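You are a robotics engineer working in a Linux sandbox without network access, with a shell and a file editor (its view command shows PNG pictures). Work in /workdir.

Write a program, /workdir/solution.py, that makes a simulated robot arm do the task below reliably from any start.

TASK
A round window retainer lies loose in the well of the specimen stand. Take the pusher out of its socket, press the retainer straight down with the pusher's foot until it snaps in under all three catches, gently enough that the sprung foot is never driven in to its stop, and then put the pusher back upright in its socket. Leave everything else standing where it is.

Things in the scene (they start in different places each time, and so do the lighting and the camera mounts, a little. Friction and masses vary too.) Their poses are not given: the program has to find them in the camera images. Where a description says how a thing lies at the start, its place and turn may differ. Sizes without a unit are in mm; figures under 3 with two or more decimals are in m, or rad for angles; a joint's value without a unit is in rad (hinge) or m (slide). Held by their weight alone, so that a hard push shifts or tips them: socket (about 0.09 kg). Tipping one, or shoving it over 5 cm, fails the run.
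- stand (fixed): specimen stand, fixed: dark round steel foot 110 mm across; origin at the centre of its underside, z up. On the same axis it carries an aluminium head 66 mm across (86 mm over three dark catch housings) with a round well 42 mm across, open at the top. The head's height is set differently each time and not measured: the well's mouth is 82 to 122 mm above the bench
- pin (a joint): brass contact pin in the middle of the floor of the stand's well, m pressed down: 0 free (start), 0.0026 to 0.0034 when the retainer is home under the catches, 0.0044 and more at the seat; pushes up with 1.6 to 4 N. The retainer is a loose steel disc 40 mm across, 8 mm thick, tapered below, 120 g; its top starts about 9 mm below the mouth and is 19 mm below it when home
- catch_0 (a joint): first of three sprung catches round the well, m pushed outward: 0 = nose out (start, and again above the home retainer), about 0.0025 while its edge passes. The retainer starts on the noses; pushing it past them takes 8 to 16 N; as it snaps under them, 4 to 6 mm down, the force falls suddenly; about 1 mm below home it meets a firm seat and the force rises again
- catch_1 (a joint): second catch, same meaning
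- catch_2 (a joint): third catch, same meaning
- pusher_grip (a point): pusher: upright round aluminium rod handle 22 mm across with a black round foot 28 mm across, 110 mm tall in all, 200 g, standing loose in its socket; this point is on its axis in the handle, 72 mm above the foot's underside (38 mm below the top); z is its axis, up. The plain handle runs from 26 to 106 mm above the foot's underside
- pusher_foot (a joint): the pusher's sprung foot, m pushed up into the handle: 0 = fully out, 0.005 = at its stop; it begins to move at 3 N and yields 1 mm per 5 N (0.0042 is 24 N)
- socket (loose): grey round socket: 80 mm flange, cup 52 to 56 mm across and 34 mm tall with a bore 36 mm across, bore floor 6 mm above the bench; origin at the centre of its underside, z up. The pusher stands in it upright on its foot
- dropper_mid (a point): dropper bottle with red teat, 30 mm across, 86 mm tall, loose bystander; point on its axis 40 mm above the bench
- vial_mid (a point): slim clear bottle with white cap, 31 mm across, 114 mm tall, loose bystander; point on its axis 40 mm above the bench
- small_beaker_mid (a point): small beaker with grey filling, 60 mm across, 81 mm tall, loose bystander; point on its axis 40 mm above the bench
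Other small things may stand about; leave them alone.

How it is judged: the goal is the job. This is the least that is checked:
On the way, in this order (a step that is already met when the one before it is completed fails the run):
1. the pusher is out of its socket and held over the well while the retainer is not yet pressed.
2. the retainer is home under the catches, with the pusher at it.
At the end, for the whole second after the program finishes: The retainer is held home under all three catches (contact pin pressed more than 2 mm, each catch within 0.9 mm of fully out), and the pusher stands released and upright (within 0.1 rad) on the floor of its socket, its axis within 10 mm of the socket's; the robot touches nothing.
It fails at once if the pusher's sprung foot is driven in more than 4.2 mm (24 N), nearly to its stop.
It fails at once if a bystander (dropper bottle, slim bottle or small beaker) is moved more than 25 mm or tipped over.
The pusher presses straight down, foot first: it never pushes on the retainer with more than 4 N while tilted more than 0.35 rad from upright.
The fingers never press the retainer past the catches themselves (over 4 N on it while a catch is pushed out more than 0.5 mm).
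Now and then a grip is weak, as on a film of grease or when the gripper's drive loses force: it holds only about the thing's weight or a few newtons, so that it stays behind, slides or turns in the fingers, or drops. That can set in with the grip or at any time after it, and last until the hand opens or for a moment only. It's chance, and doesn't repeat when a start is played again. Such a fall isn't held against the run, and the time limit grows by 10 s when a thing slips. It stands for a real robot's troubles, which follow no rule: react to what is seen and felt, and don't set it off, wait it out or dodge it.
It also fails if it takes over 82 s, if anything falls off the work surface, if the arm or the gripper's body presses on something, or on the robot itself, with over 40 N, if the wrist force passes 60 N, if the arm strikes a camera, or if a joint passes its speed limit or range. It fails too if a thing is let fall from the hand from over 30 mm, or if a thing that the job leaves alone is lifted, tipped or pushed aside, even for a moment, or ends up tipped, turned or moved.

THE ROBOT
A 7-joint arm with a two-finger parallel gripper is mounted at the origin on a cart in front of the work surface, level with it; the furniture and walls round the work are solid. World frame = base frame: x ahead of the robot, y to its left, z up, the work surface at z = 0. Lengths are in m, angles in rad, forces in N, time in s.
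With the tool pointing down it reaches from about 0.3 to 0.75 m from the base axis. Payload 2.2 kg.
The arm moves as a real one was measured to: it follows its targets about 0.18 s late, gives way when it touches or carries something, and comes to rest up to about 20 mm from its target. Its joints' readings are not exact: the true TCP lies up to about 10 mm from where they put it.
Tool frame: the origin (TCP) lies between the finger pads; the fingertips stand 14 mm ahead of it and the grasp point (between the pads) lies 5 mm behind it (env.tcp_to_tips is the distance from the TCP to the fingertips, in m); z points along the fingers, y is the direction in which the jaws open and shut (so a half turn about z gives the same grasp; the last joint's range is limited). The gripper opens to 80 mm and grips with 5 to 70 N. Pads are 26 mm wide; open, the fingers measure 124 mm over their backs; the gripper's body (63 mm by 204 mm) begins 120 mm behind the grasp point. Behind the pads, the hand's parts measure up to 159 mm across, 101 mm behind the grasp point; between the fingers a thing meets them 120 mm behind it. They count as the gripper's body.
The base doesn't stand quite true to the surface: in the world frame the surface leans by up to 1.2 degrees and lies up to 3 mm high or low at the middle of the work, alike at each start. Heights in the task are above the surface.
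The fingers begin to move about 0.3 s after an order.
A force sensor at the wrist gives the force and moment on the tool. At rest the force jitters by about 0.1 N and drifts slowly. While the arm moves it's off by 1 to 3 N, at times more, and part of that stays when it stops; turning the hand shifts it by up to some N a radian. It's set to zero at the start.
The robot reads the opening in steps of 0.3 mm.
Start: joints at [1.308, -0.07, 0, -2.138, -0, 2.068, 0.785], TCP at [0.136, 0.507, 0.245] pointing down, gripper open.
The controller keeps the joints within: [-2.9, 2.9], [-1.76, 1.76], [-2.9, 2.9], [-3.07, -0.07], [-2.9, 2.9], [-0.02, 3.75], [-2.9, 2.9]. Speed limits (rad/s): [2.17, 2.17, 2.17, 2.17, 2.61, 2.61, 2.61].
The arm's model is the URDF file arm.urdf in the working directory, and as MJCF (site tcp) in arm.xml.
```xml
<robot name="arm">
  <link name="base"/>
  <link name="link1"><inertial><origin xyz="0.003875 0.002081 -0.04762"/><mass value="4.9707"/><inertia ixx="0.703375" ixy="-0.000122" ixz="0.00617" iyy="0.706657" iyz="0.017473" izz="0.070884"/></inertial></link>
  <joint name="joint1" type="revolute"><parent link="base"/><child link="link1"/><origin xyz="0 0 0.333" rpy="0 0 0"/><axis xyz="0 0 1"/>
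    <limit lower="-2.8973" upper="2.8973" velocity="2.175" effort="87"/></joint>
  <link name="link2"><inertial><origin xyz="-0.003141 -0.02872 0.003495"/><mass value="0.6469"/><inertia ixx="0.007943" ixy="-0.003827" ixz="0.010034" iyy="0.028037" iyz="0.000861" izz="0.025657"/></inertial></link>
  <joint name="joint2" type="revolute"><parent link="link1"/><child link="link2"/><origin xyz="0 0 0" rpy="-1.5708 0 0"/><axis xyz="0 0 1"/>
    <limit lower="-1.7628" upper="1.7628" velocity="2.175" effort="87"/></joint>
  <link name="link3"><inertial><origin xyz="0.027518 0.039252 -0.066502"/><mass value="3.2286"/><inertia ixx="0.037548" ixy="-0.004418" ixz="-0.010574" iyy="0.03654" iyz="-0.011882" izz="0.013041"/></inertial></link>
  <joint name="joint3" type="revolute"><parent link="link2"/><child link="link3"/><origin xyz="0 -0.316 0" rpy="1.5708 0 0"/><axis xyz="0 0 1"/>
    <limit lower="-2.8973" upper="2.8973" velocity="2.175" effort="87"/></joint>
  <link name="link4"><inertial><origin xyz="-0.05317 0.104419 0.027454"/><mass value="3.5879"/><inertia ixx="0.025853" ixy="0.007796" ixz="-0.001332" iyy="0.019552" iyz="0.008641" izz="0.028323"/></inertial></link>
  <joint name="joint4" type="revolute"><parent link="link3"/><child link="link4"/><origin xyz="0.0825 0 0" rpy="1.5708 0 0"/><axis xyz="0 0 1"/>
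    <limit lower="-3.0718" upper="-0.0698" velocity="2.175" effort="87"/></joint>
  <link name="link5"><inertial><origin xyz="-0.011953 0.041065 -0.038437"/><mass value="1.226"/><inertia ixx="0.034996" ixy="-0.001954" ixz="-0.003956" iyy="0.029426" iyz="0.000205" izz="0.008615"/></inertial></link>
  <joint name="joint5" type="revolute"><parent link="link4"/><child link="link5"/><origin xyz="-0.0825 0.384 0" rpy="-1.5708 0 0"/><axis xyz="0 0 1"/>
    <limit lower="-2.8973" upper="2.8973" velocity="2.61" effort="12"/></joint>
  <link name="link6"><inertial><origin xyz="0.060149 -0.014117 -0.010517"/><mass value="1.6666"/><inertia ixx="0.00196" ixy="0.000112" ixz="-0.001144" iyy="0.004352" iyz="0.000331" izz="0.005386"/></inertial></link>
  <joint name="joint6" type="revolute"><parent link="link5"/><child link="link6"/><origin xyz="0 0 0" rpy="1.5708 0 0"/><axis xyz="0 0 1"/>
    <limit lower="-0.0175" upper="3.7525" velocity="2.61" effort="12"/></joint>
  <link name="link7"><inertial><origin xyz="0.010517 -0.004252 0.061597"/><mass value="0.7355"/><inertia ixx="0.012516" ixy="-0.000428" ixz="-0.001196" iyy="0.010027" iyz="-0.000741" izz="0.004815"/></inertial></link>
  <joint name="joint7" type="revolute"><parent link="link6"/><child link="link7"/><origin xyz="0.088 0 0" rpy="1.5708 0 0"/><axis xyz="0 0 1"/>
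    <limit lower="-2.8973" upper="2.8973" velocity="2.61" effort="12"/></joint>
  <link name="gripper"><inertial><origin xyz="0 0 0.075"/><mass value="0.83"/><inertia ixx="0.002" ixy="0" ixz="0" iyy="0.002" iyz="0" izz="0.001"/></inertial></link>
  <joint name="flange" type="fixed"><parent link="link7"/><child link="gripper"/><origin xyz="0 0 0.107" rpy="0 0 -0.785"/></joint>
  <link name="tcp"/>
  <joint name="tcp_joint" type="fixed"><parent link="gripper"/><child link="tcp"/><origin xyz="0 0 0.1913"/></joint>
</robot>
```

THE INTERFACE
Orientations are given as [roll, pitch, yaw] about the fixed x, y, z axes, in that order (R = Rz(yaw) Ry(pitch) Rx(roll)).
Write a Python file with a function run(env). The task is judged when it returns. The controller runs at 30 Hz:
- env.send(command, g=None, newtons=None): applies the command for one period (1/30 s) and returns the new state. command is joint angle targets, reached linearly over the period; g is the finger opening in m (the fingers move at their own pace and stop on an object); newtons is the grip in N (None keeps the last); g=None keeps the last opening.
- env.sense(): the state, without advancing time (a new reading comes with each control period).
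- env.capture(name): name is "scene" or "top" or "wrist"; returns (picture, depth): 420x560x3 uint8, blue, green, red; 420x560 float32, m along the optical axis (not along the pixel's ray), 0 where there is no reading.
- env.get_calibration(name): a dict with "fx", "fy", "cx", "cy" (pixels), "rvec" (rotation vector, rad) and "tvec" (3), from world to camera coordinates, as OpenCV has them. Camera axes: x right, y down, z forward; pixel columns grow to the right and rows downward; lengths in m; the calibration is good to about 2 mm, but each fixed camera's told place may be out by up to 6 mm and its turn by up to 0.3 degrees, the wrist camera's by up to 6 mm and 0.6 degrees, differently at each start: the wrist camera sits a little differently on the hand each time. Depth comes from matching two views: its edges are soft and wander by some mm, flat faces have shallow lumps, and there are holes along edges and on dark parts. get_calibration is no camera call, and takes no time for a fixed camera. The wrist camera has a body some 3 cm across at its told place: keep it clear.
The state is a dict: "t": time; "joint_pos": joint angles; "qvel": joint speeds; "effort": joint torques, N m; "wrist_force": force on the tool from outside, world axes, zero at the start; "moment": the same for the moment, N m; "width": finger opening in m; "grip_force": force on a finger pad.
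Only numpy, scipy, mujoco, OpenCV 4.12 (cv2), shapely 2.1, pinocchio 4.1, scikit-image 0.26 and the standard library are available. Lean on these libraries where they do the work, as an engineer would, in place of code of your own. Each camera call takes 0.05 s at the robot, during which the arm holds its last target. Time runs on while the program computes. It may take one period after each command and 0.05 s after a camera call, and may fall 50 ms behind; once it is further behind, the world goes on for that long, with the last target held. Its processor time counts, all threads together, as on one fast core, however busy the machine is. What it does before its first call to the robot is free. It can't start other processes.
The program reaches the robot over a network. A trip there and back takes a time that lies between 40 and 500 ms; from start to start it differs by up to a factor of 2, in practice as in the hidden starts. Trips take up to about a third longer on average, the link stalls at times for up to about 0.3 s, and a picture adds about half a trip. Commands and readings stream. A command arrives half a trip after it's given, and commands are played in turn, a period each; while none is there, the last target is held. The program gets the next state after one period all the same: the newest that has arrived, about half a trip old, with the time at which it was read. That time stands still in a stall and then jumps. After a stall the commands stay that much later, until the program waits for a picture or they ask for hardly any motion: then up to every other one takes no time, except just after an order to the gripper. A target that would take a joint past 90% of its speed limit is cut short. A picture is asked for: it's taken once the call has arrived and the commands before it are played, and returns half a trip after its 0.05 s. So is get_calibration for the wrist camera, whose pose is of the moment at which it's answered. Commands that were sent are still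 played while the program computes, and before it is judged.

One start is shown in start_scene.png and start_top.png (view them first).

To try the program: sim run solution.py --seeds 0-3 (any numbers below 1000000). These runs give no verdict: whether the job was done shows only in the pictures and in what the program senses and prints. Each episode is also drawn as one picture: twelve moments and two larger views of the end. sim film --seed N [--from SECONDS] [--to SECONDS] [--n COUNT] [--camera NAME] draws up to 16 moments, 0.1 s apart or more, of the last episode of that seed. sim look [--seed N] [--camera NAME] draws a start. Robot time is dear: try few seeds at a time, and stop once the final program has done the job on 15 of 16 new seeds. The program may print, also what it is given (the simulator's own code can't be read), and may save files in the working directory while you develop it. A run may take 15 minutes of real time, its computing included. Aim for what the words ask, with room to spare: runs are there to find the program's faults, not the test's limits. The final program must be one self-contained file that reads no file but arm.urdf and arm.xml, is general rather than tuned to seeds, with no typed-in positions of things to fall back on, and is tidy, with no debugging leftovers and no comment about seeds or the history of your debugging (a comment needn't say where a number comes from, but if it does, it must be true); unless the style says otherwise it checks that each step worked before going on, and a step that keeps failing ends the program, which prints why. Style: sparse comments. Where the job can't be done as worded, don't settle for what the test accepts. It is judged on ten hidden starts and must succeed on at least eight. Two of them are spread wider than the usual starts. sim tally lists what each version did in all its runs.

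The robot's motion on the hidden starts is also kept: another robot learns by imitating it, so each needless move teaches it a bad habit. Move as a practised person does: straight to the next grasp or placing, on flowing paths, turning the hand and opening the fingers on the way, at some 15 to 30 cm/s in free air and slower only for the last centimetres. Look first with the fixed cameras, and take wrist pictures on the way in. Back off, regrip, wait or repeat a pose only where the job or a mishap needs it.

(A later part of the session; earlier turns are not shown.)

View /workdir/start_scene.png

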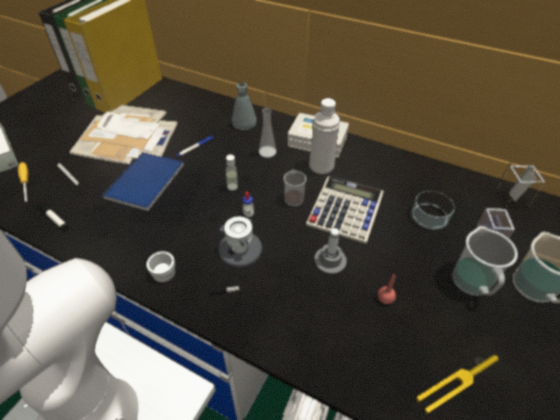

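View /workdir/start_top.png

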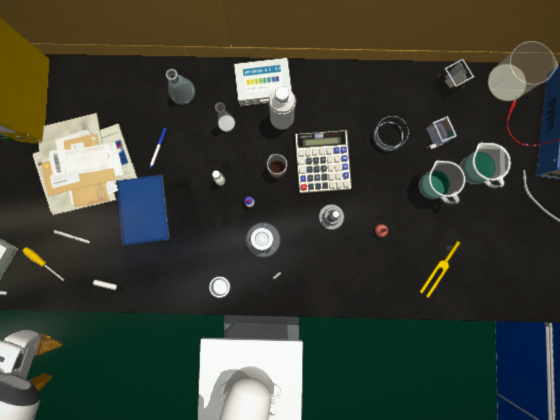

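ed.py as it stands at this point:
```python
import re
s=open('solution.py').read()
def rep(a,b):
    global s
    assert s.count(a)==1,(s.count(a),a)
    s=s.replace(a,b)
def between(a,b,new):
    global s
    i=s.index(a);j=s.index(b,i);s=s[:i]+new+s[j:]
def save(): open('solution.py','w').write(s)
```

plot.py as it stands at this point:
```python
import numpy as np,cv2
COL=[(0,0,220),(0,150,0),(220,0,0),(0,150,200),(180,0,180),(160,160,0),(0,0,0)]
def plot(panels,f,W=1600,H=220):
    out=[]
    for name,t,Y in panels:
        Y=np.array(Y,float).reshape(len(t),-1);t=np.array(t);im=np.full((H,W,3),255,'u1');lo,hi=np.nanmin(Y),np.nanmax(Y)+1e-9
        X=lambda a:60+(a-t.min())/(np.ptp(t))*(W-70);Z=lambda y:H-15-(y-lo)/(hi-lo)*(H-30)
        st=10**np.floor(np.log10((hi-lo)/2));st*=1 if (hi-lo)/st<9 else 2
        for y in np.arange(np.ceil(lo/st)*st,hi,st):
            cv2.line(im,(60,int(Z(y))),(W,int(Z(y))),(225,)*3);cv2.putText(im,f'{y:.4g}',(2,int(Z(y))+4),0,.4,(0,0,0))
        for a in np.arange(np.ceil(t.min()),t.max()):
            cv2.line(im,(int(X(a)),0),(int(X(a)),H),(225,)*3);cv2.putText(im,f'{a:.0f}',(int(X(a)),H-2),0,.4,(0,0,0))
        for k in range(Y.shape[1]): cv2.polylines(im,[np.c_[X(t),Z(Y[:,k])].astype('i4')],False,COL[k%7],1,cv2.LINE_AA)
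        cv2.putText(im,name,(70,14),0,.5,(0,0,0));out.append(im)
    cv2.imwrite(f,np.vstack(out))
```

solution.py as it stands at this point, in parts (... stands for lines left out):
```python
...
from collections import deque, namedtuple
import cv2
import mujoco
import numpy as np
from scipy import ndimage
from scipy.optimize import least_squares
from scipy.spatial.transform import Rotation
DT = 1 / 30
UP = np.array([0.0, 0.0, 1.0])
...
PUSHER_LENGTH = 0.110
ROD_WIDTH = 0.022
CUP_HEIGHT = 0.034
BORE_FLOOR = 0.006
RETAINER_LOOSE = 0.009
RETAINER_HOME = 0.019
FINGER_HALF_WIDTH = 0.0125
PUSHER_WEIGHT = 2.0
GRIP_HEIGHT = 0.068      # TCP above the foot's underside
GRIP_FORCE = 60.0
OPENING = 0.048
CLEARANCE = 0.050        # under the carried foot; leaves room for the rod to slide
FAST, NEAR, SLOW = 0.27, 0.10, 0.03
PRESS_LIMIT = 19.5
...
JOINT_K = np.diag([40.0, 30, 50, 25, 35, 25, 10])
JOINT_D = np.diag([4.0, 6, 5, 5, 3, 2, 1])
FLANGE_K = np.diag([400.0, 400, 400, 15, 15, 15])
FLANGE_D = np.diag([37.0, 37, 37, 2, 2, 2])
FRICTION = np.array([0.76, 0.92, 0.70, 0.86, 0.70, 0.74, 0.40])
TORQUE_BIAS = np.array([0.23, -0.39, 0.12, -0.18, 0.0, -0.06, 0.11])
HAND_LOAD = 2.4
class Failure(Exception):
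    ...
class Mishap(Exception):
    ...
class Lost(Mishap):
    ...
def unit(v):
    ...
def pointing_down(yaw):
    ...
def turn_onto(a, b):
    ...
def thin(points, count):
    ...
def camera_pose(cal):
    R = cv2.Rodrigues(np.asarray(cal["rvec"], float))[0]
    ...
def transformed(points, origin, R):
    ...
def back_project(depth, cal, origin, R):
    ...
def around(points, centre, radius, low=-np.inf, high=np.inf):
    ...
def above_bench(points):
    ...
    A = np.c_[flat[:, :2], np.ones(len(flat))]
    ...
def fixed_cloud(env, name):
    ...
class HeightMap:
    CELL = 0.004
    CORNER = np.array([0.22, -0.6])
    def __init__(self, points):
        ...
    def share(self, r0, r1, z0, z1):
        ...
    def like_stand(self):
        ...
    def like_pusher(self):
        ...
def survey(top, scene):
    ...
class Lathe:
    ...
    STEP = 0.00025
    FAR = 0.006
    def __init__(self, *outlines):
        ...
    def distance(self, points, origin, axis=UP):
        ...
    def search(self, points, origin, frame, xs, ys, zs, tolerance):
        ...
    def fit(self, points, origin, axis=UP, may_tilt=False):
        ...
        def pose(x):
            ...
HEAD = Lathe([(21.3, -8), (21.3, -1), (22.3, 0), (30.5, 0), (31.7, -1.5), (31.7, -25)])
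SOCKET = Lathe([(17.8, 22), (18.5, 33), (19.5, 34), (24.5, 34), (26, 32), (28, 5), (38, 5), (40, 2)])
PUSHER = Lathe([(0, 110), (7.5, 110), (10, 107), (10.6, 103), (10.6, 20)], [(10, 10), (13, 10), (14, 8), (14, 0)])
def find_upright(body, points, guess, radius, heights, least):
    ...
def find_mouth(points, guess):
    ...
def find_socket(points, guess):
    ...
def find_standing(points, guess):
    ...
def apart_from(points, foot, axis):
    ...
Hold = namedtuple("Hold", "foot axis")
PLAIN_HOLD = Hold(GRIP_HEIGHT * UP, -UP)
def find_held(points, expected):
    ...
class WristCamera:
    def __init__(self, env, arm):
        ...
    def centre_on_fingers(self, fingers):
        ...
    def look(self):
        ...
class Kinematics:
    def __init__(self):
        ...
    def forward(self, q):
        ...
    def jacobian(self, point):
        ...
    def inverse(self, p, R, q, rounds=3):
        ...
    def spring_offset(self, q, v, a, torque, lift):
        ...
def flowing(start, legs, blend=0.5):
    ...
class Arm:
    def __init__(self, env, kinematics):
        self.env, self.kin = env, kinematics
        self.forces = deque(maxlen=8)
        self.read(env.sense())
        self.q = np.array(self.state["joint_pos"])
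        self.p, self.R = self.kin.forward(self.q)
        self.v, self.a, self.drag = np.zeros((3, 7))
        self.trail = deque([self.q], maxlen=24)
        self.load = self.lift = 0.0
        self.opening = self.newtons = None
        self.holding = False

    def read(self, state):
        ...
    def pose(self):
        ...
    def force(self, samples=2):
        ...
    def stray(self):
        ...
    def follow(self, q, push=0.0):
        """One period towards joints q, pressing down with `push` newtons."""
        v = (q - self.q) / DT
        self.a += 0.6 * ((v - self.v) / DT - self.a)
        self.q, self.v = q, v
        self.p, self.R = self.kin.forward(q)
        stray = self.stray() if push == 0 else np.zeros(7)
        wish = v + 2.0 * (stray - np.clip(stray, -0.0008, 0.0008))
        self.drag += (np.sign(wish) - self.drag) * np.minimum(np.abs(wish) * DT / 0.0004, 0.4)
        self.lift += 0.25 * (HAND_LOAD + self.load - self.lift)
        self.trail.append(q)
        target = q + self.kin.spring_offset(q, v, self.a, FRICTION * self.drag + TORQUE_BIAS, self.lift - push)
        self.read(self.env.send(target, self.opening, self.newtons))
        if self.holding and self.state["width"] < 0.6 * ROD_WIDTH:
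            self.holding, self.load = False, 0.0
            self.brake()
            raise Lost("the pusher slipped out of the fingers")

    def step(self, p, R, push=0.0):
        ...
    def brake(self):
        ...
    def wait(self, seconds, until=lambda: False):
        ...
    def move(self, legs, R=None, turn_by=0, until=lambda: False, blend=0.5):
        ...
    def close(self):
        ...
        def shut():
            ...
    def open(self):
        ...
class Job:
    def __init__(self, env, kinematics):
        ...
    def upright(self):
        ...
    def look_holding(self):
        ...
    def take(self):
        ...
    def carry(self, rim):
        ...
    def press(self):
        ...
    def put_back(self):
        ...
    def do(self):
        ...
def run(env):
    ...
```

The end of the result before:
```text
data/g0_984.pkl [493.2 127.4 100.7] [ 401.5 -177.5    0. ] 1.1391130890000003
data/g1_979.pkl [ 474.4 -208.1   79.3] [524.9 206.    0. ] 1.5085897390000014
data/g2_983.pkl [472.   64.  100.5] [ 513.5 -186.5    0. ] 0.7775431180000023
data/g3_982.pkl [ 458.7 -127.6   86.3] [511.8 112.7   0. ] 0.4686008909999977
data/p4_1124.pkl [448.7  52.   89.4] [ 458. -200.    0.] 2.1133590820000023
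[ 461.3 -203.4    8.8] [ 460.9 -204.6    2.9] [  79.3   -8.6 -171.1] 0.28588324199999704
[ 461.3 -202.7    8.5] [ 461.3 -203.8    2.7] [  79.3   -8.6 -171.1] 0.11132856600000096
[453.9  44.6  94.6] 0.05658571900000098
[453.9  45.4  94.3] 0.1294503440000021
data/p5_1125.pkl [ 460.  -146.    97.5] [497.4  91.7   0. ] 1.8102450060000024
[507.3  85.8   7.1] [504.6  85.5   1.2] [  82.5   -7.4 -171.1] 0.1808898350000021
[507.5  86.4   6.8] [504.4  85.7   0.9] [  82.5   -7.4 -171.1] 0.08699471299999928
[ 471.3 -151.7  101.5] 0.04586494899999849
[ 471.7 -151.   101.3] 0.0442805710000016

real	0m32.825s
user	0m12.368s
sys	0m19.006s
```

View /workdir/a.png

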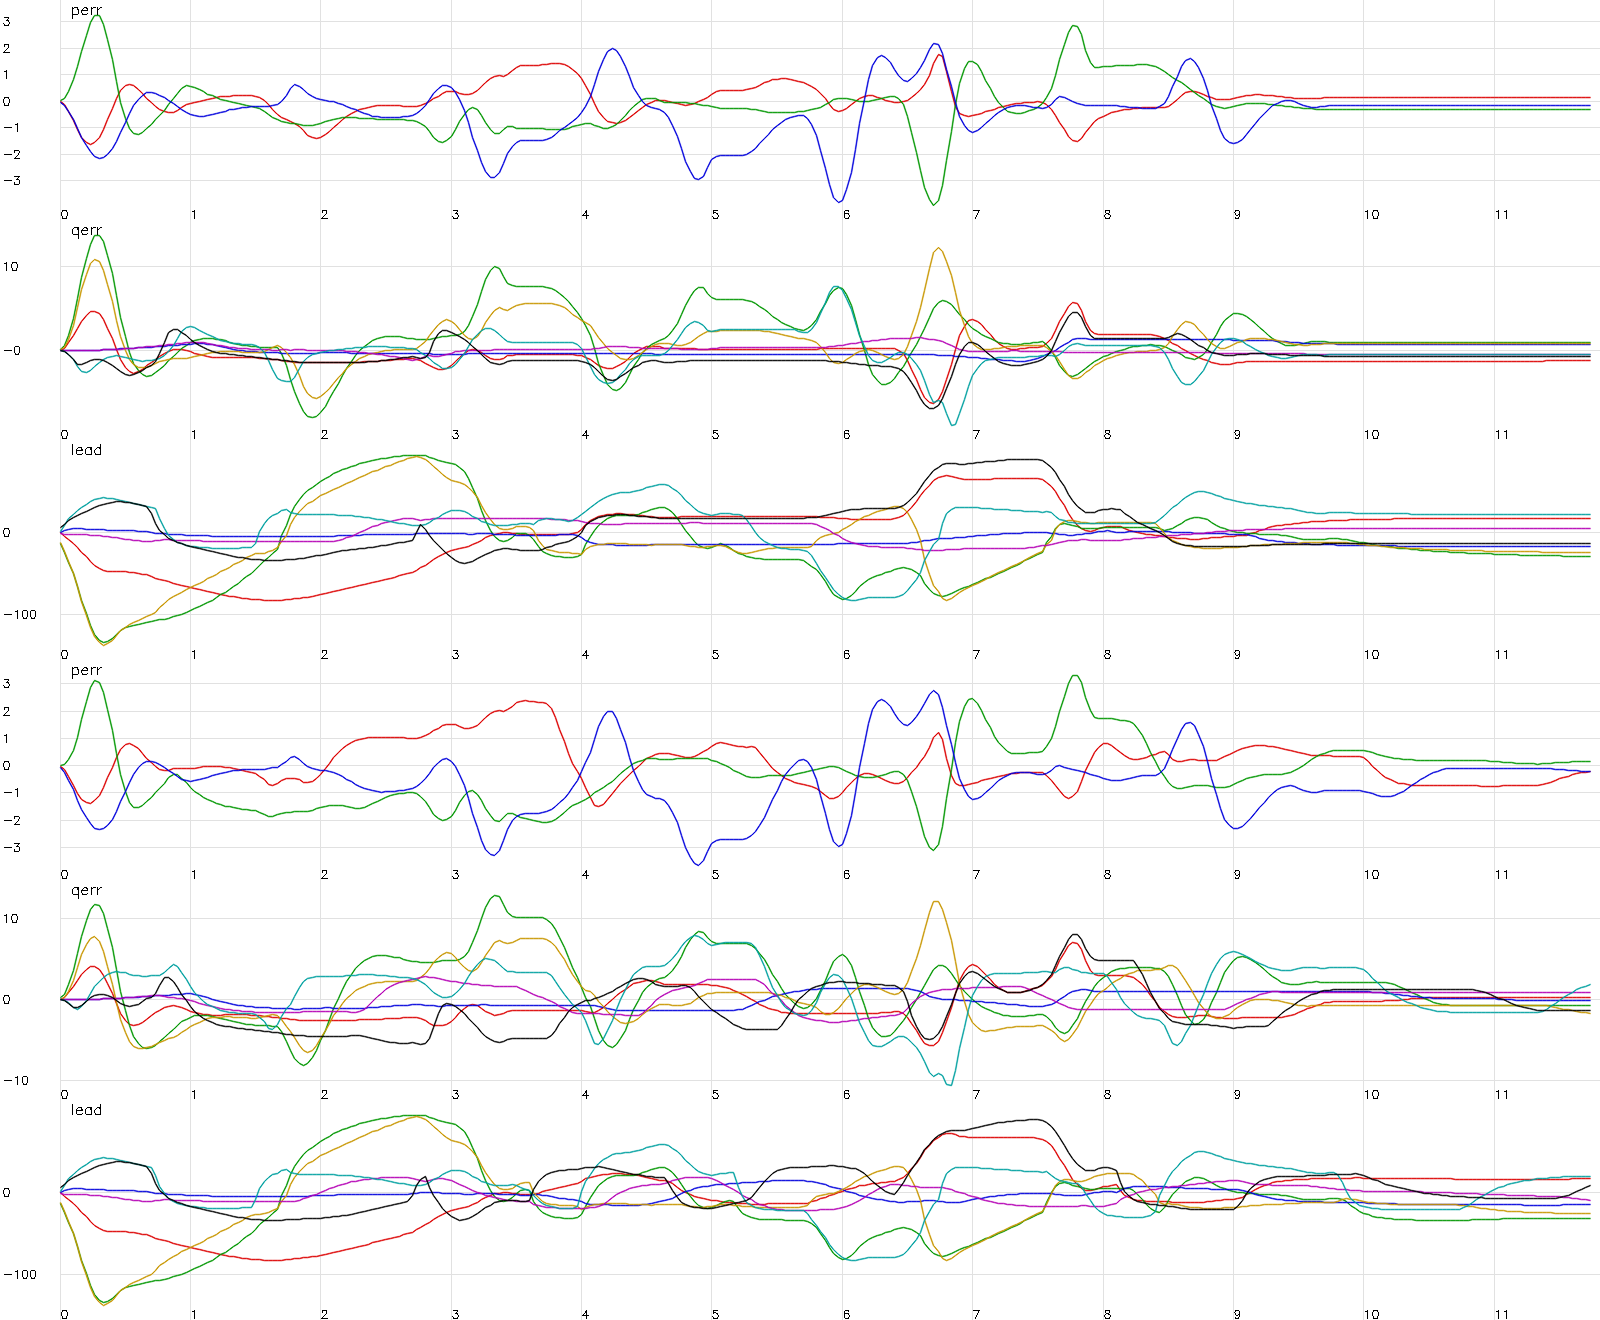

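```bash
cd /workdir; cat > e2.py <<'E'
from ed import *
between("        v = (q - self.q) / DT","        stray =",'''        before, now = self.v, (q - self.q) / DT
        middle, v, a = self.q, (now + before) / 2, np.clip((now - before) / DT, -5, 5)
        self.q, self.v = q, now
        self.p, self.R = self.kin.forward(q)
''')
rep("target = q + self.kin.spring_offset(q, v, self.a, FRICTION * self.drag + TORQUE_BIAS, self.lift - push)","target = middle + self.kin.spring_offset(middle, v, a, FRICTION * self.drag + TORQUE_BIAS, self.lift - push)")
rep("self.v, self.a, self.drag = np.zeros((3, 7))","self.v, self.drag = np.zeros((2, 7))")
save()
E
python3 e2.py; python3 off.py; cp a.png b.png
cat > go.sh <<'E'
cat solution.py dev.py > trial.py; sim run trial.py --seeds $1
E
cat > a7.py <<'E'
import pickle,glob,sys,numpy as np,cv2,solution as S
from plot import plot
k=S.Kinematics();P=[];rows=[]
for f in sys.argv[1:]:
    d=pickle.load(open(glob.glob(f'data/r{f}*')[0],'rb'));L=d['log'];t=np.array([l[1]['t'] for l in L])
    p=np.array([k.forward(l[1]['joint_pos'])[0] for l in L]);F=np.array([l[1]['wrist_force'] for l in L])
    P+=[('p',t,p*1e3),('F',t,F),('w,grip',t,[[l[1]['width']*1e3,l[1]['grip_force']] for l in L])]
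    i=F[:,2].argmax();sl=slice(max(i-120,0),i+50)
    P+=[('dp press',t[sl],(p[sl]-p[i])*1e3),('F press',t[sl],F[sl])]
    ims=[cv2.resize(x[1][0],None,fx=.7,fy=.7) for x in d['pics'] if x[0]=='wrist'][:10];ims+=[ims[0]*0]*(-len(ims)%5)
    rows+=[np.hstack(ims[i:i+5]) for i in range(0,len(ims),5)]
plot(P,'a.png',H=190);cv2.imwrite('w.png',np.vstack(rows))
E
sh go.sh 0-1; python3 a7.py 006 007 || ls data
```

```text
seed 0: ran (24.54 s, 2.04 s of it while the program computed)
  peaks (forces smoothed over 0.04 s; joint_speed as a share of its limit): {'wrist_N': 9.92, 'joint_speed': 0.26}
  printed:
    foot [525.93 203.58  13.14] socket [524.85 203.21   7.21] err [-0.72 -0.79  0.49]
    grasp err [-0.4  -0.57  0.65] 0.018643999999999997 59.98280898202211
    hold [ 0.12 -1.07 68.54] [-0.    0.01 -1.  ] err [0.15 0.02 0.65]
    mouth [ 474.12 -212.8    88.53]
    press 11.599999999999984 2.704814572001643 9.580912805446234 0.010474557264989665 [ -3.13   1.47 -10.47]
    hold [ 0.26 -0.95 68.32] [-0.    0.01 -1.  ] err [-2.19  1.2  -1.48]
    after [ -4.08   0.1  -20.89] [ 475.78 -211.75   88.68]
    hold [-0.35 -0.89 68.56] [ 0.    0.01 -1.  ] err [-0.02 -0.85  0.54]
    socket [524.34 203.25   6.91]
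    place [ 0.17 -0.97  0.32] [ 1.83 -3.19  1.82]
    end [ 0.43 -2.3   5.93]
    data/r006_1463.pkl t= 23.0583
seed 1: ran (24.37 s, 1.11 s of it while the program computed)
  peaks (forces smoothed over 0.04 s; joint_speed as a share of its limit): {'wrist_N': 11.16, 'joint_speed': 0.34}
  printed:
    foot [ 516.82 -198.73   10.7 ] socket [ 517.96 -199.07    4.48] err [-0.68 -0.18  0.44]
    grasp err [-0.38  0.03  0.66] 0.018959999999999998 59.98966458493669
    hold [ 0.08 -0.44 68.36] [ 0.01  0.01 -1.  ] err [-0.07  0.14 -0.11]
    mouth [480.29  50.66 109.57]
    press 12.49999999999998 2.749195290606918 10.555971141175139 0.011092068080420736 [ -3.57  -1.06 -11.09]
    hold [ 0.43 -0.22 68.13] [ 0.  0. -1.] err [-2.51 -1.04 -1.08]
    after [ -3.81  -2.34 -20.88] [481.52  51.48 109.51]
    hold [-0.03 -0.46 68.4 ] [ 0.01  0.   -1.  ] err [-0.23 -0.03 -0.09]
    socket [ 517.71 -199.2     4.7 ]
    place [-0.03  0.05  0.12] [-3.43  0.53  2.11]
    end [-0.28 -1.03  6.12]
    data/r007_1462.pkl t= 22.8917
seed 0 drawn, picture: /workdir/pics/film_8_0.png
seed 1 drawn, picture: /workdir/pics/film_8_1.png
2 run
```

View /workdir/a.png

View /workdir/w.png

View /workdir/pics/film_8_0.png

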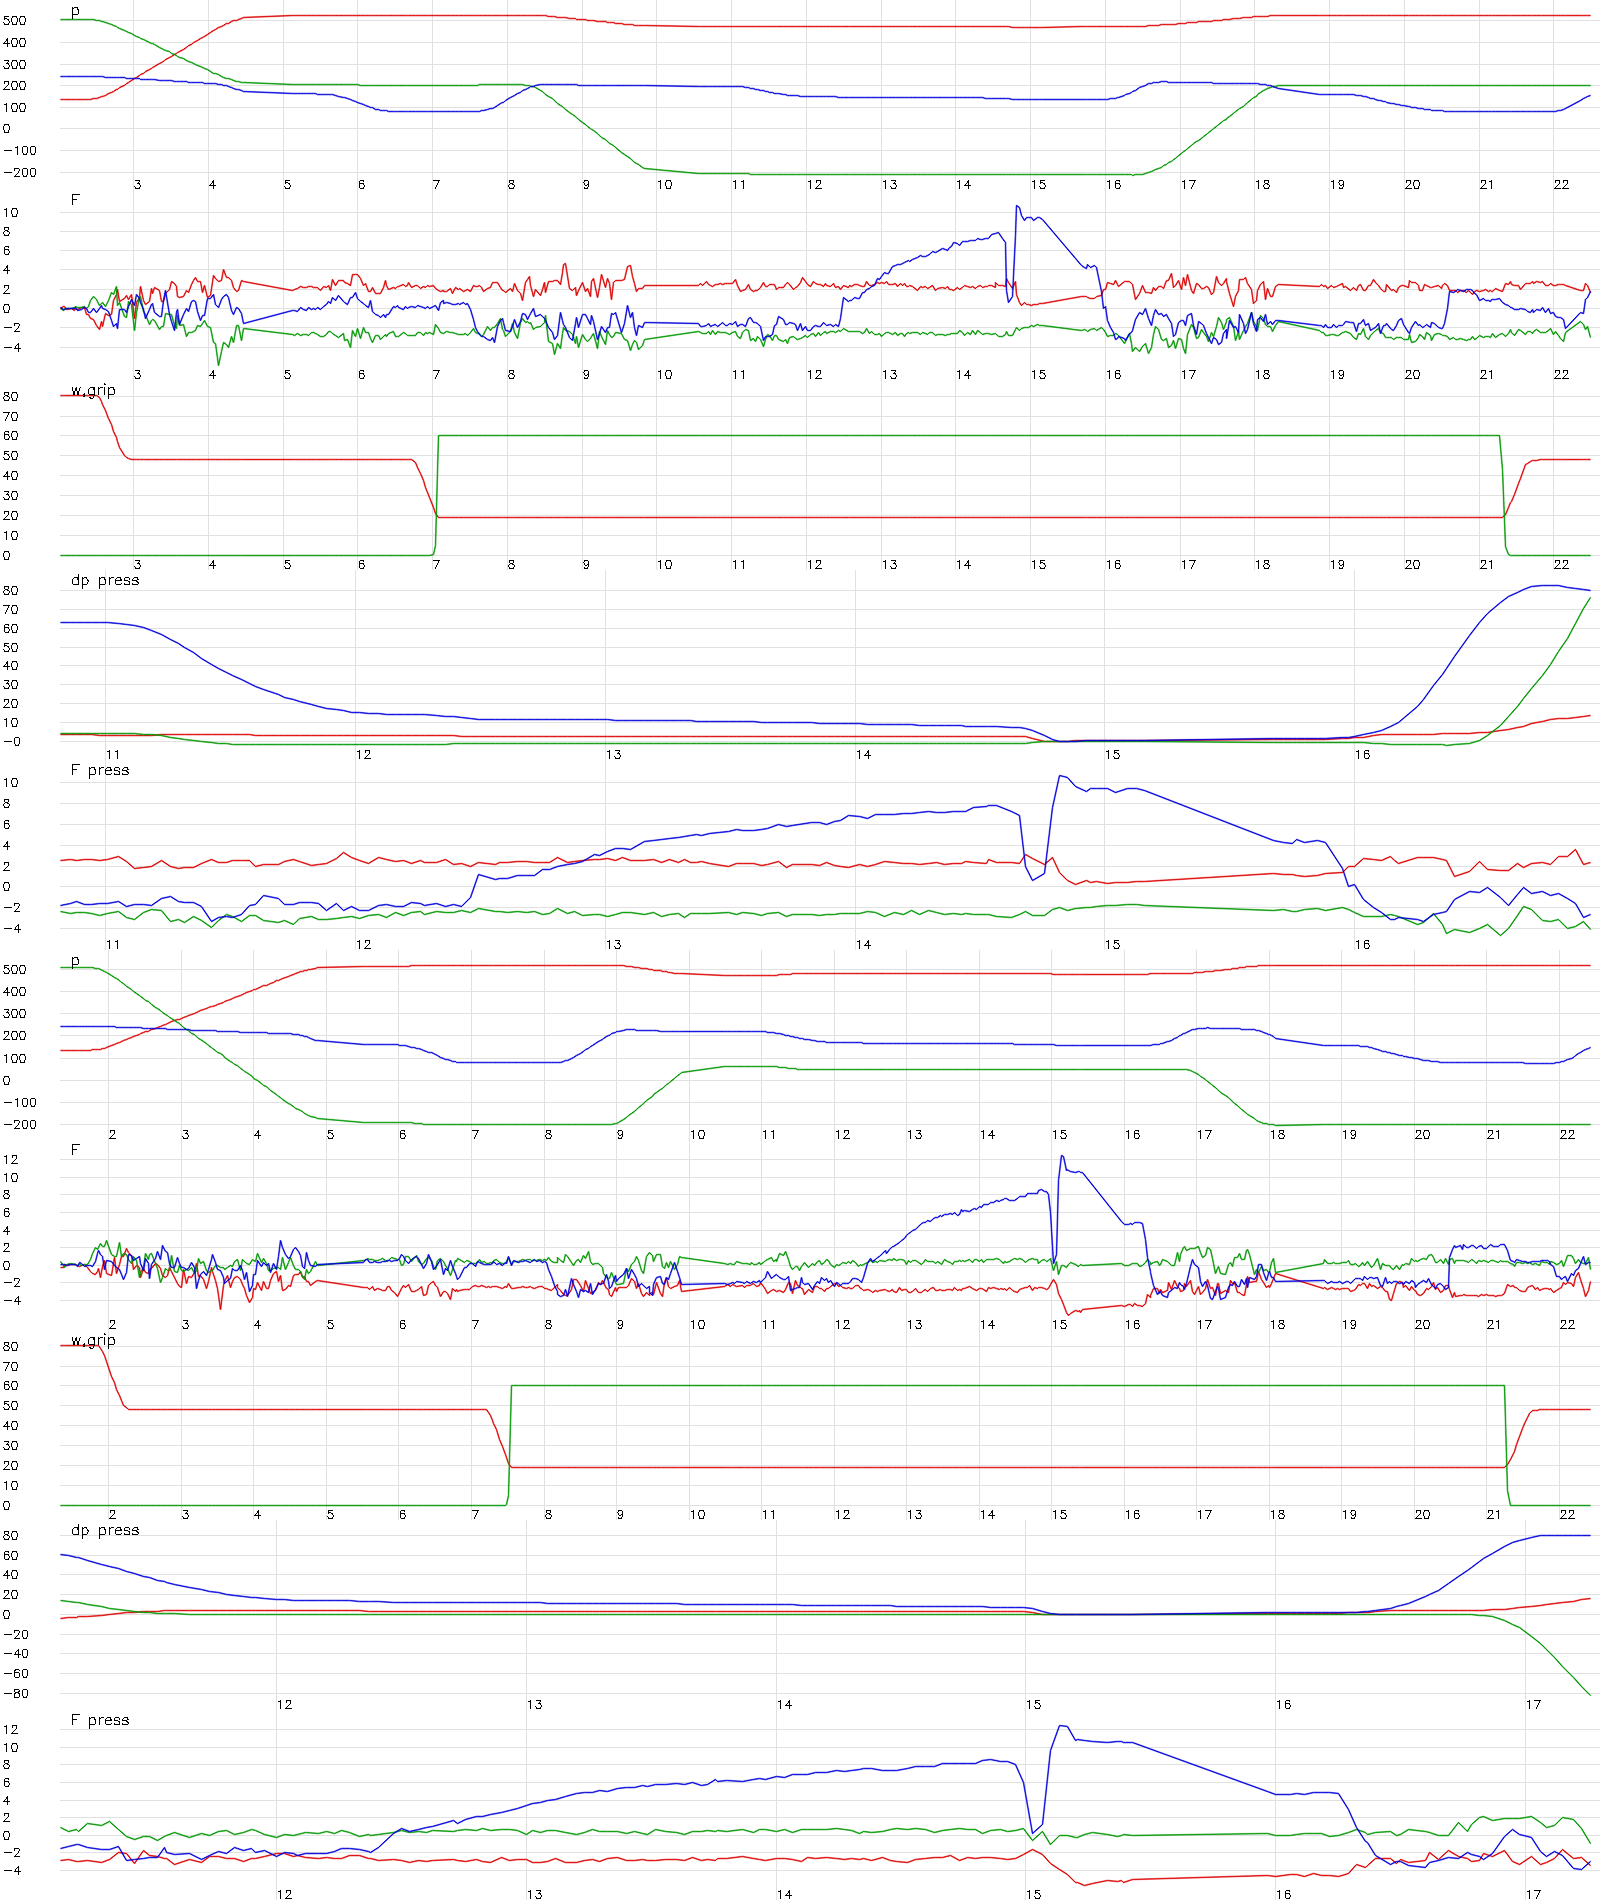

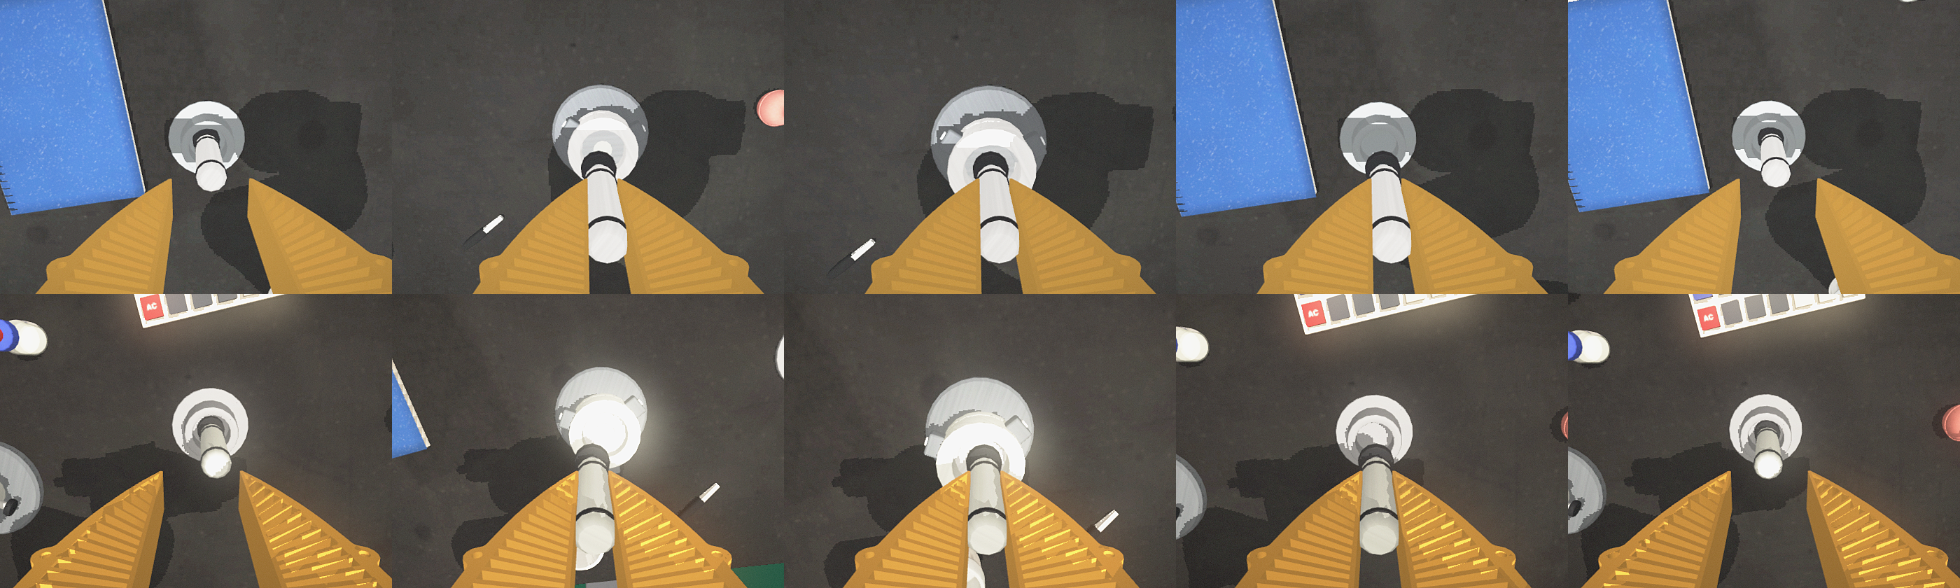

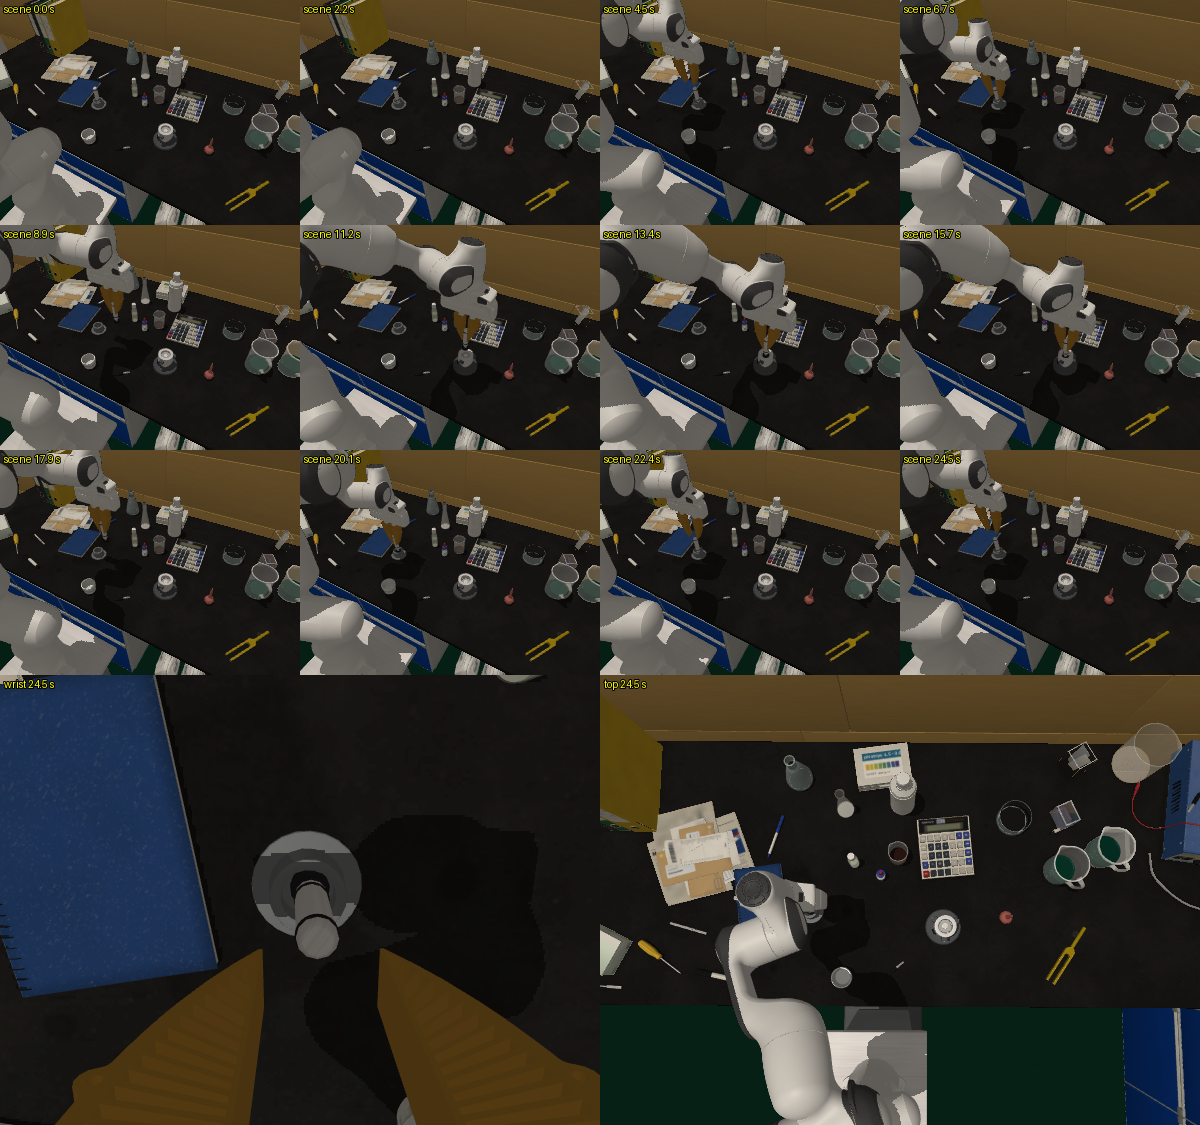

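```bash
cd /workdir; python3 a6.py 'data/r*' 1 0; cat > a8.py <<'E'
import pickle,glob,sys,numpy as np,solution as S
np.set_printoptions(precision=2,suppress=True,linewidth=200)
k=S.Kinematics()
for f in sys.argv[1:]:
    d=pickle.load(open(glob.glob(f'data/r{f}*')[0],'rb'));L=d['log'];F=np.array([l[1]['wrist_force'] for l in L]);i=F[:,2].argmax()
    p0=k.forward(L[i][1]['joint_pos'])[0];q0=L[i][1]['joint_pos']
    for j in list(range(i-85,i-8,6))+list(range(i-8,i+6)):
        s=L[j][1];print('%.3f'%s['t'],(k.forward(s['joint_pos'])[0]-p0)*1e3,F[j],(s['joint_pos']-q0)*1e3,s['effort'][[1,3,5]])
E
python3 a8.py 006 007
```

```text
data/r006_1463.pkl off [-0.165  0.107 -0.138 -0.063 -0.004 -0.01  -0.085] lag 8.8 0.6527926050471383
data/r007_1462.pkl off [-0.052  0.108 -0.082 -0.05  -0.003 -0.007 -0.089] lag 9.700000000000001 0.5605202805256426
[0.96  1.302 0.215 0.975 0.273 0.767 0.423] [ 0.33  -1.928 -0.215  0.943 -0.273  0.164  0.074] [-0.215  1.898  0.   ]
[(40, 0.019), (174, 0.09), (3, 0.011), (156, 0.084), (24, 0.026), (174, 0.02), (34, 0.005)]
11.983 [ 3.24 -1.64 15.48] [ 2.82 -2.8  -1.83] [  0.1  -22.63  -0.29  14.34   0.   -26.44  -0.64] [-31.12  21.82   3.49]
12.192 [ 3.27 -1.65 14.21] [ 2.53 -2.74 -1.86] [  0.1  -20.42  -0.29  13.46   0.   -23.53  -0.57] [-30.68  21.52   3.46]
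12.392 [ 2.87 -1.47 12.89] [ 2.16 -2.45 -1.65] [  0.09 -18.57  -0.29  12.27   0.   -21.87  -0.53] [-30.57  21.41   3.44]
12.575 [ 2.66 -1.37 11.74] [ 2.36 -2.37  0.79] [  0.08 -16.79  -0.28  11.35   0.   -19.97  -0.46] [-29.86  20.75   3.35]
12.775 [ 2.59 -1.34 11.67] [ 2.3  -2.52  1.63] [  0.08 -16.78  -0.27  11.18   0.   -19.96  -0.41] [-29.11  20.18   3.24]
12.975 [ 2.56 -1.33 11.32] [ 2.58 -2.62  2.99] [  0.06 -16.35  -0.28  10.69   0.   -18.98  -0.39] [-28.48  19.67   3.15]
13.192 [ 2.53 -1.32 10.88] [ 2.58 -2.46  4.42] [  0.06 -15.7   -0.28  10.2    0.   -17.84  -0.35] [-27.82  19.11   3.04]
13.367 [ 2.52 -1.31 10.68] [ 2.31 -2.52  5.  ] [  0.05 -15.47  -0.28   9.91   0.   -17.24  -0.35] [-27.52  18.85   2.99]
13.592 [ 2.52 -1.31 10.26] [ 2.27 -2.59  5.42] [  0.05 -14.79  -0.28   9.5   -0.   -16.15  -0.34] [-27.22  18.58   2.92]
13.750 [ 2.52 -1.31  9.88] [ 2.1  -2.66  5.92] [  0.04 -14.12  -0.28   9.25   0.   -15.3   -0.32] [-27.04  18.41   2.87]
13.975 [ 2.52 -1.31  9.28] [ 1.86 -2.57  6.88] [  0.04 -13.06  -0.28   8.87   0.   -13.99  -0.3 ] [-26.76  18.14   2.82]
14.192 [ 2.5  -1.3   8.67] [ 2.21 -2.69  7.04] [  0.04 -12.    -0.28   8.47  -0.   -12.72  -0.28] [-26.55  17.92   2.77]
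14.392 [ 2.48 -1.28  8.18] [ 2.25 -2.58  7.23] [  0.04 -11.15  -0.27   8.14   0.   -11.69  -0.25] [-26.32  17.71   2.72]
14.533 [ 2.45 -1.26  7.68] [ 2.67 -2.62  7.81] [  0.04 -10.32  -0.28   7.76   0.   -10.65  -0.23] [-26.22  17.58   2.68]
14.567 [ 2.45 -1.26  7.55] [ 2.39 -2.86  7.85] [  0.04 -10.1   -0.28   7.66  -0.   -10.36  -0.22] [-26.2   17.56   2.67]
14.625 [ 2.42 -1.25  7.28] [ 2.38 -2.91  7.21] [ 0.04 -9.66 -0.28  7.46  0.   -9.84 -0.22] [-26.17  17.54   2.66]
14.658 [ 2.4  -1.23  7.09] [ 2.24 -2.65  6.89] [ 0.04 -9.36 -0.28  7.3   0.   -9.47 -0.21] [-26.2   17.54   2.65]
14.683 [ 2.28 -1.17  6.83] [ 3.12 -2.39  1.91] [ 0.04 -9.03 -0.25  7.05  0.   -9.28 -0.2 ] [-26.5   17.87   2.78]
14.708 [ 1.67 -0.88  5.92] [ 2.73 -2.76  0.63] [ 0.04 -8.14 -0.21  5.94  0.   -9.1  -0.18] [-27.59  18.95   3.06]
14.758 [ 0.04 -0.15  2.83] [ 2.12 -2.79  1.28] [ 0.02 -4.69 -0.21  2.36  0.   -6.76 -0.15] [-29.07  20.12   3.21]
14.792 [-0.28  0.02  0.74] [ 2.82 -2.16  7.61] [ 0.   -1.66 -0.18  0.21 -0.   -2.35 -0.09] [-28.83  19.29   2.54]
14.817 [0. 0. 0.] [ 1.41 -1.94 10.73] [0. 0. 0. 0. 0. 0. 0.] [-28.5   18.97   2.81]
14.850 [ 0.01  0.06 -0.21] [ 0.65 -2.29 10.46] [ 0.    0.45  0.1  -0.   -0.    0.26  0.11] [-27.7   18.6    2.76]
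14.883 [ 0.09 -0.    0.03] [ 0.27 -2.08  9.66] [-0.04 -0.02  0.1   0.01  0.    0.26  0.11] [-27.24  18.35   2.68]
14.925 [ 0.17 -0.04  0.26] [ 0.64 -1.95  9.18] [-0.05 -0.45  0.1   0.01  0.    0.26  0.12] [-27.3   18.35   2.71]
14.942 [ 0.18 -0.04  0.28] [ 0.44 -1.99  9.46] [-0.05 -0.48  0.11  0.01 -0.    0.26  0.11] [-27.35  18.36   2.72]
14.967 [ 0.18 -0.05  0.28] [ 0.47 -1.91  9.4 ] [-0.05 -0.49  0.1   0.01  0.    0.26  0.12] [-27.32  18.35   2.71]
12.292 [ 3.65  0.47 13.83] [-2.33  0.26 -1.5 ] [  0.11 -19.44   0.2   15.47   0.   -24.39  -0.  ] [-26.37  21.87   3.52]
12.500 [ 3.28  0.4  12.29] [-2.87  0.49  0.82] [  0.1  -17.18   0.14  13.87  -0.   -21.79  -0.  ] [-25.96  21.4    3.4 ]
12.708 [ 3.22  0.39 12.23] [-2.72  0.41  1.7 ] [  0.1  -17.18   0.12  13.75   0.   -21.78  -0.  ] [-25.2   20.77   3.3 ]
12.900 [ 3.18  0.39 11.98] [-2.53  0.68  2.63] [  0.1  -16.96   0.12  13.24   0.   -20.95  -0.  ] [-24.59  20.25   3.21]
13.083 [ 3.15  0.38 11.58] [-2.95  0.51  3.9 ] [  0.1  -16.43   0.12  12.66  -0.   -19.81  -0.  ] [-24.04  19.74   3.12]
13.292 [ 3.12  0.39 11.21] [-2.97  0.46  5.03] [  0.1  -15.95   0.12  12.12   0.   -18.75  -0.  ] [-23.5   19.26   3.03]
13.483 [ 3.11  0.38 10.94] [-2.87  0.14  5.49] [  0.1  -15.6    0.12  11.74  -0.   -17.96  -0.  ] [-23.24  19.02   2.99]
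13.700 [ 3.12  0.39 10.46] [-2.86  0.37  5.7 ] [  0.1  -14.76   0.12  11.32  -0.   -16.8   -0.  ] [-23.02  18.76   2.93]
13.908 [ 3.11  0.39 10.  ] [-2.61  0.34  6.37] [  0.1  -13.94   0.12  10.94   0.   -15.71  -0.01] [-22.77  18.51   2.86]
14.100 [3.11 0.39 9.55] [-3.    0.7   6.96] [  0.1  -13.19   0.12  10.53   0.   -14.64  -0.  ] [-22.56  18.28   2.81]
14.300 [3.09 0.4  9.05] [-2.62  0.5   7.33] [  0.1  -12.32   0.12  10.09   0.   -13.47  -0.  ] [-22.35  18.06   2.76]
14.483 [3.07 0.4  8.57] [-3.03  0.74  7.38] [  0.1  -11.49   0.12   9.67  -0.   -12.38  -0.  ] [-22.17  17.86   2.71]
14.700 [3.03 0.4  7.97] [-2.34  0.63  8.19] [  0.1  -10.48   0.12   9.16   0.   -11.08  -0.  ] [-21.94  17.62   2.64]
14.858 [3.   0.4  7.45] [-2.56  0.57  8.56] [ 0.1  -9.62  0.12  8.65  0.   -9.87 -0.  ] [-21.81  17.47   2.61]
14.900 [2.97 0.4  7.29] [-2.67  0.7   8.33] [ 0.1  -9.37  0.12  8.5   0.   -9.56 -0.  ] [-21.79  17.44   2.6 ]
14.925 [2.96 0.4  7.18] [-2.74  0.42  8.39] [ 0.1  -9.2   0.12  8.4   0.   -9.33 -0.  ] [-21.81  17.43   2.59]
14.958 [2.93 0.4  7.02] [-2.69  0.52  7.99] [ 0.1  -8.95  0.12  8.23 -0.   -9.01 -0.  ] [-21.81  17.45   2.61]
14.992 [2.85 0.39 6.79] [-2.15  0.71  6.01] [ 0.11 -8.64  0.12  7.96 -0.   -8.65 -0.  ] [-21.91  17.56   2.64]
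15.025 [2.   0.29 5.65] [-1.66 -0.58  0.2 ] [ 0.1  -7.55  0.11  6.49  0.   -8.46  0.  ] [-23.29  19.09   3.06]
15.067 [0.18 0.09 2.75] [-2.14  0.45  1.2 ] [ 0.1  -4.5   0.1   2.73 -0.   -6.59 -0.  ] [-24.68  20.31   3.2 ]
15.100 [-0.28  0.04  0.66] [-3.19 -1.08  9.61] [ 0.08 -1.6   0.07  0.21  0.   -2.2  -0.  ] [-24.2   19.23   2.52]
15.133 [0. 0. 0.] [-3.93 -0.02 12.52] [0. 0. 0. 0. 0. 0. 0.] [-23.51  18.69   2.8 ]
15.167 [ 0.03 -0.03  0.05] [-4.52 -0.05 12.31] [-0.02 -0.09 -0.04  0.02  0.   -0.   -0.  ] [-22.89  18.31   2.66]
15.200 [ 0.12 -0.01  0.29] [-5.35 -0.29 10.78] [-0.02 -0.6  -0.03  0.02 -0.   -0.   -0.  ] [-22.79  18.28   2.65]
15.208 [ 0.14 -0.01  0.34] [-5.36 -0.23 10.86] [-0.02 -0.7  -0.03  0.02  0.    0.   -0.  ] [-22.76  18.29   2.65]
15.233 [ 0.18 -0.01  0.45] [-5.65  0.13 10.74] [-0.03 -0.92 -0.04  0.02  0.    0.   -0.  ] [-22.77  18.26   2.66]
15.267 [ 0.18 -0.01  0.47] [-5.46  0.31 10.66] [-0.03 -0.96 -0.03  0.02 -0.   -0.   -0.  ] [-22.81  18.29   2.67]
```

```bash
cd /workdir; cat > off2.py <<'E'
import numpy as np,mujoco,solution as S
from plot import plot
class Env:
    def __init__(s,q,Fc,snap=4.2,pin=1.,lag=9):
        s.m=mujoco.MjModel.from_xml_path('arm.xml');s.n=60;s.m.opt.timestep=1/30/s.n;s.m.dof_frictionloss[:]=[.8,1.0,.7,.9,.7,.77,.41];s.m.dof_solref[:]=[.002,1];s.m.dof_solimp[:,:2]=.9999
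        s.m.body_mass[8]+=.4
        s.d=mujoco.MjData(s.m);s.d.qpos[:]=q;s.c=s.d.qpos.copy();s.F=0;s.Q=[s.st()]*lag;s.log=[];s.Fc,s.snap,s.pin=Fc,snap,pin;s.x=0;s.v=0;s.top=None;s.pk=0;s.anchor=None
    def st(s): return dict(t=s.d.time,joint_pos=s.d.qpos.copy(),qvel=s.d.qvel.copy(),wrist_force=np.array([0,0,s.F]),width=.022,grip_force=60)
    def sense(s): return s.Q[0]
    def send(s,c,g,n):
        m,d=s.m,s.d;h=m.opt.timestep
        for i in range(s.n):
            mujoco.mj_step1(m,d);J=np.zeros((6,7));mujoco.mj_jacBody(m,d,J[:3],J[3:],8);T=np.zeros((3,7));foot=d.site_xpos[0]+.068*d.site_xmat[0].reshape(3,3)[:,2];mujoco.mj_jac(m,d,T,None,foot,8)
            pen=(s.top-foot[2]-s.x)*1e3;vf=T@d.qvel
            sp=min(pen*30,3+5*pen) if pen>0 else 0;s.pk=max(s.pk,sp);F=max(sp+10*(-vf[2]-s.v),0) if pen>0 else 0
            x=s.x*1e3;R=np.interp(x,[0,.3,s.snap-.8,s.snap-.3,s.snap+.3,7,7.1,11,12],[0,.62*s.Fc,s.Fc,.97*s.Fc,1,1,1+s.pin,1+s.pin+1,100])
            s.v=(s.v+h*(F-R)/.14)/(1+h*(8 if x<11 else 150)/.14);s.x+=h*s.v;s.F=F
            if s.anchor is None: s.anchor=foot[:2].copy()
            e=(s.anchor-foot[:2])*5000;k=min(1,.3*F/(np.linalg.norm(e)+1e-9));e*=k;s.anchor=foot[:2]+e/5000
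            d.qfrc_applied[:]=(S.JOINT_K+J.T@S.FLANGE_K@J)@(s.c+(c-s.c)*(i+1)/s.n-d.qpos)-(S.JOINT_D+J.T@S.FLANGE_D@J)@d.qvel+d.qfrc_bias-S.TORQUE_BIAS+T.T@np.r_[e,F-4.4]
            mujoco.mj_step2(m,d)
        s.c=c;s.Q=s.Q[1:]+[s.st()];s.log.append((foot,s.F,s.x));return s.Q[0]
k=S.Kinematics()
def trial(Fc,r=.48,snap=4.2,pin=1,lag=9,rate=3,give=2000,push_fn=None):
    R=S.pointing_down(0);q=k.inverse(np.array([r,0,.17]),R,np.array([0,0,0,-2.1,0,2.1,.785]),20)
    e=Env(q,Fc,snap,pin,lag);a=S.Arm(e,k);a.load=2;a.lift=4.4;touch=np.array([r,0,.155]);e.top=.155-.068
    a.move([(touch,.03)]);push=0
    while push<26:
        push+=(6 if push<6 else rate)/30
        a.step(touch-push/give*S.UP,R,push)
        f=a.force()[2];depth=touch[2]-a.pose()[0][2]-max(f-3,0)/5000
        if depth>.009 or f>19.5:break
    for s in np.linspace(0,1,12): a.step(a.p,R,push+s*(3-push))
    return e
if __name__=="__main__":
    for kw in[dict(Fc=9.7),dict(Fc=10.5),dict(Fc=13),dict(Fc=16),dict(Fc=16,rate=1.5),dict(Fc=16,r=.6),dict(Fc=16,r=.38),dict(Fc=16,snap=5.5),dict(Fc=16,lag=20)]:
        e=trial(**kw);P=np.array([l[0] for l in e.log]);print(kw,round(e.pk,1),round(max(l[1] for l in e.log),1),(P[-1]-P[0]).round(4),round(e.x,4))
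E
python3 off2.py
```

```text
{'Fc': 9.7} 14.3 14.2 [-0.0024  0.     -0.0264] 0.011
{'Fc': 10.5} 15.6 15.3 [-0.0023  0.     -0.0265] 0.011
{'Fc': 13} 19.3 19.3 [-0.0019  0.     -0.0267] 0.011
{'Fc': 16} 23.4 23.4 [-0.0015  0.     -0.0268] 0.011
{'Fc': 16, 'rate': 1.5} 22.9 22.5 [-0.0016  0.     -0.0268] 0.011
{'Fc': 16, 'r': 0.6} 25.2 24.7 [-0.0016 -0.     -0.0266] 0.011
{'Fc': 16, 'r': 0.38} 21.3 21.3 [-0.0017  0.     -0.0272] 0.0111
{'Fc': 16, 'snap': 5.5} 23.2 23.1 [-0.0009  0.     -0.0269] 0.011
{'Fc': 16, 'lag': 20} 23.4 23.4 [-0.0016  0.     -0.0269] 0.011
```

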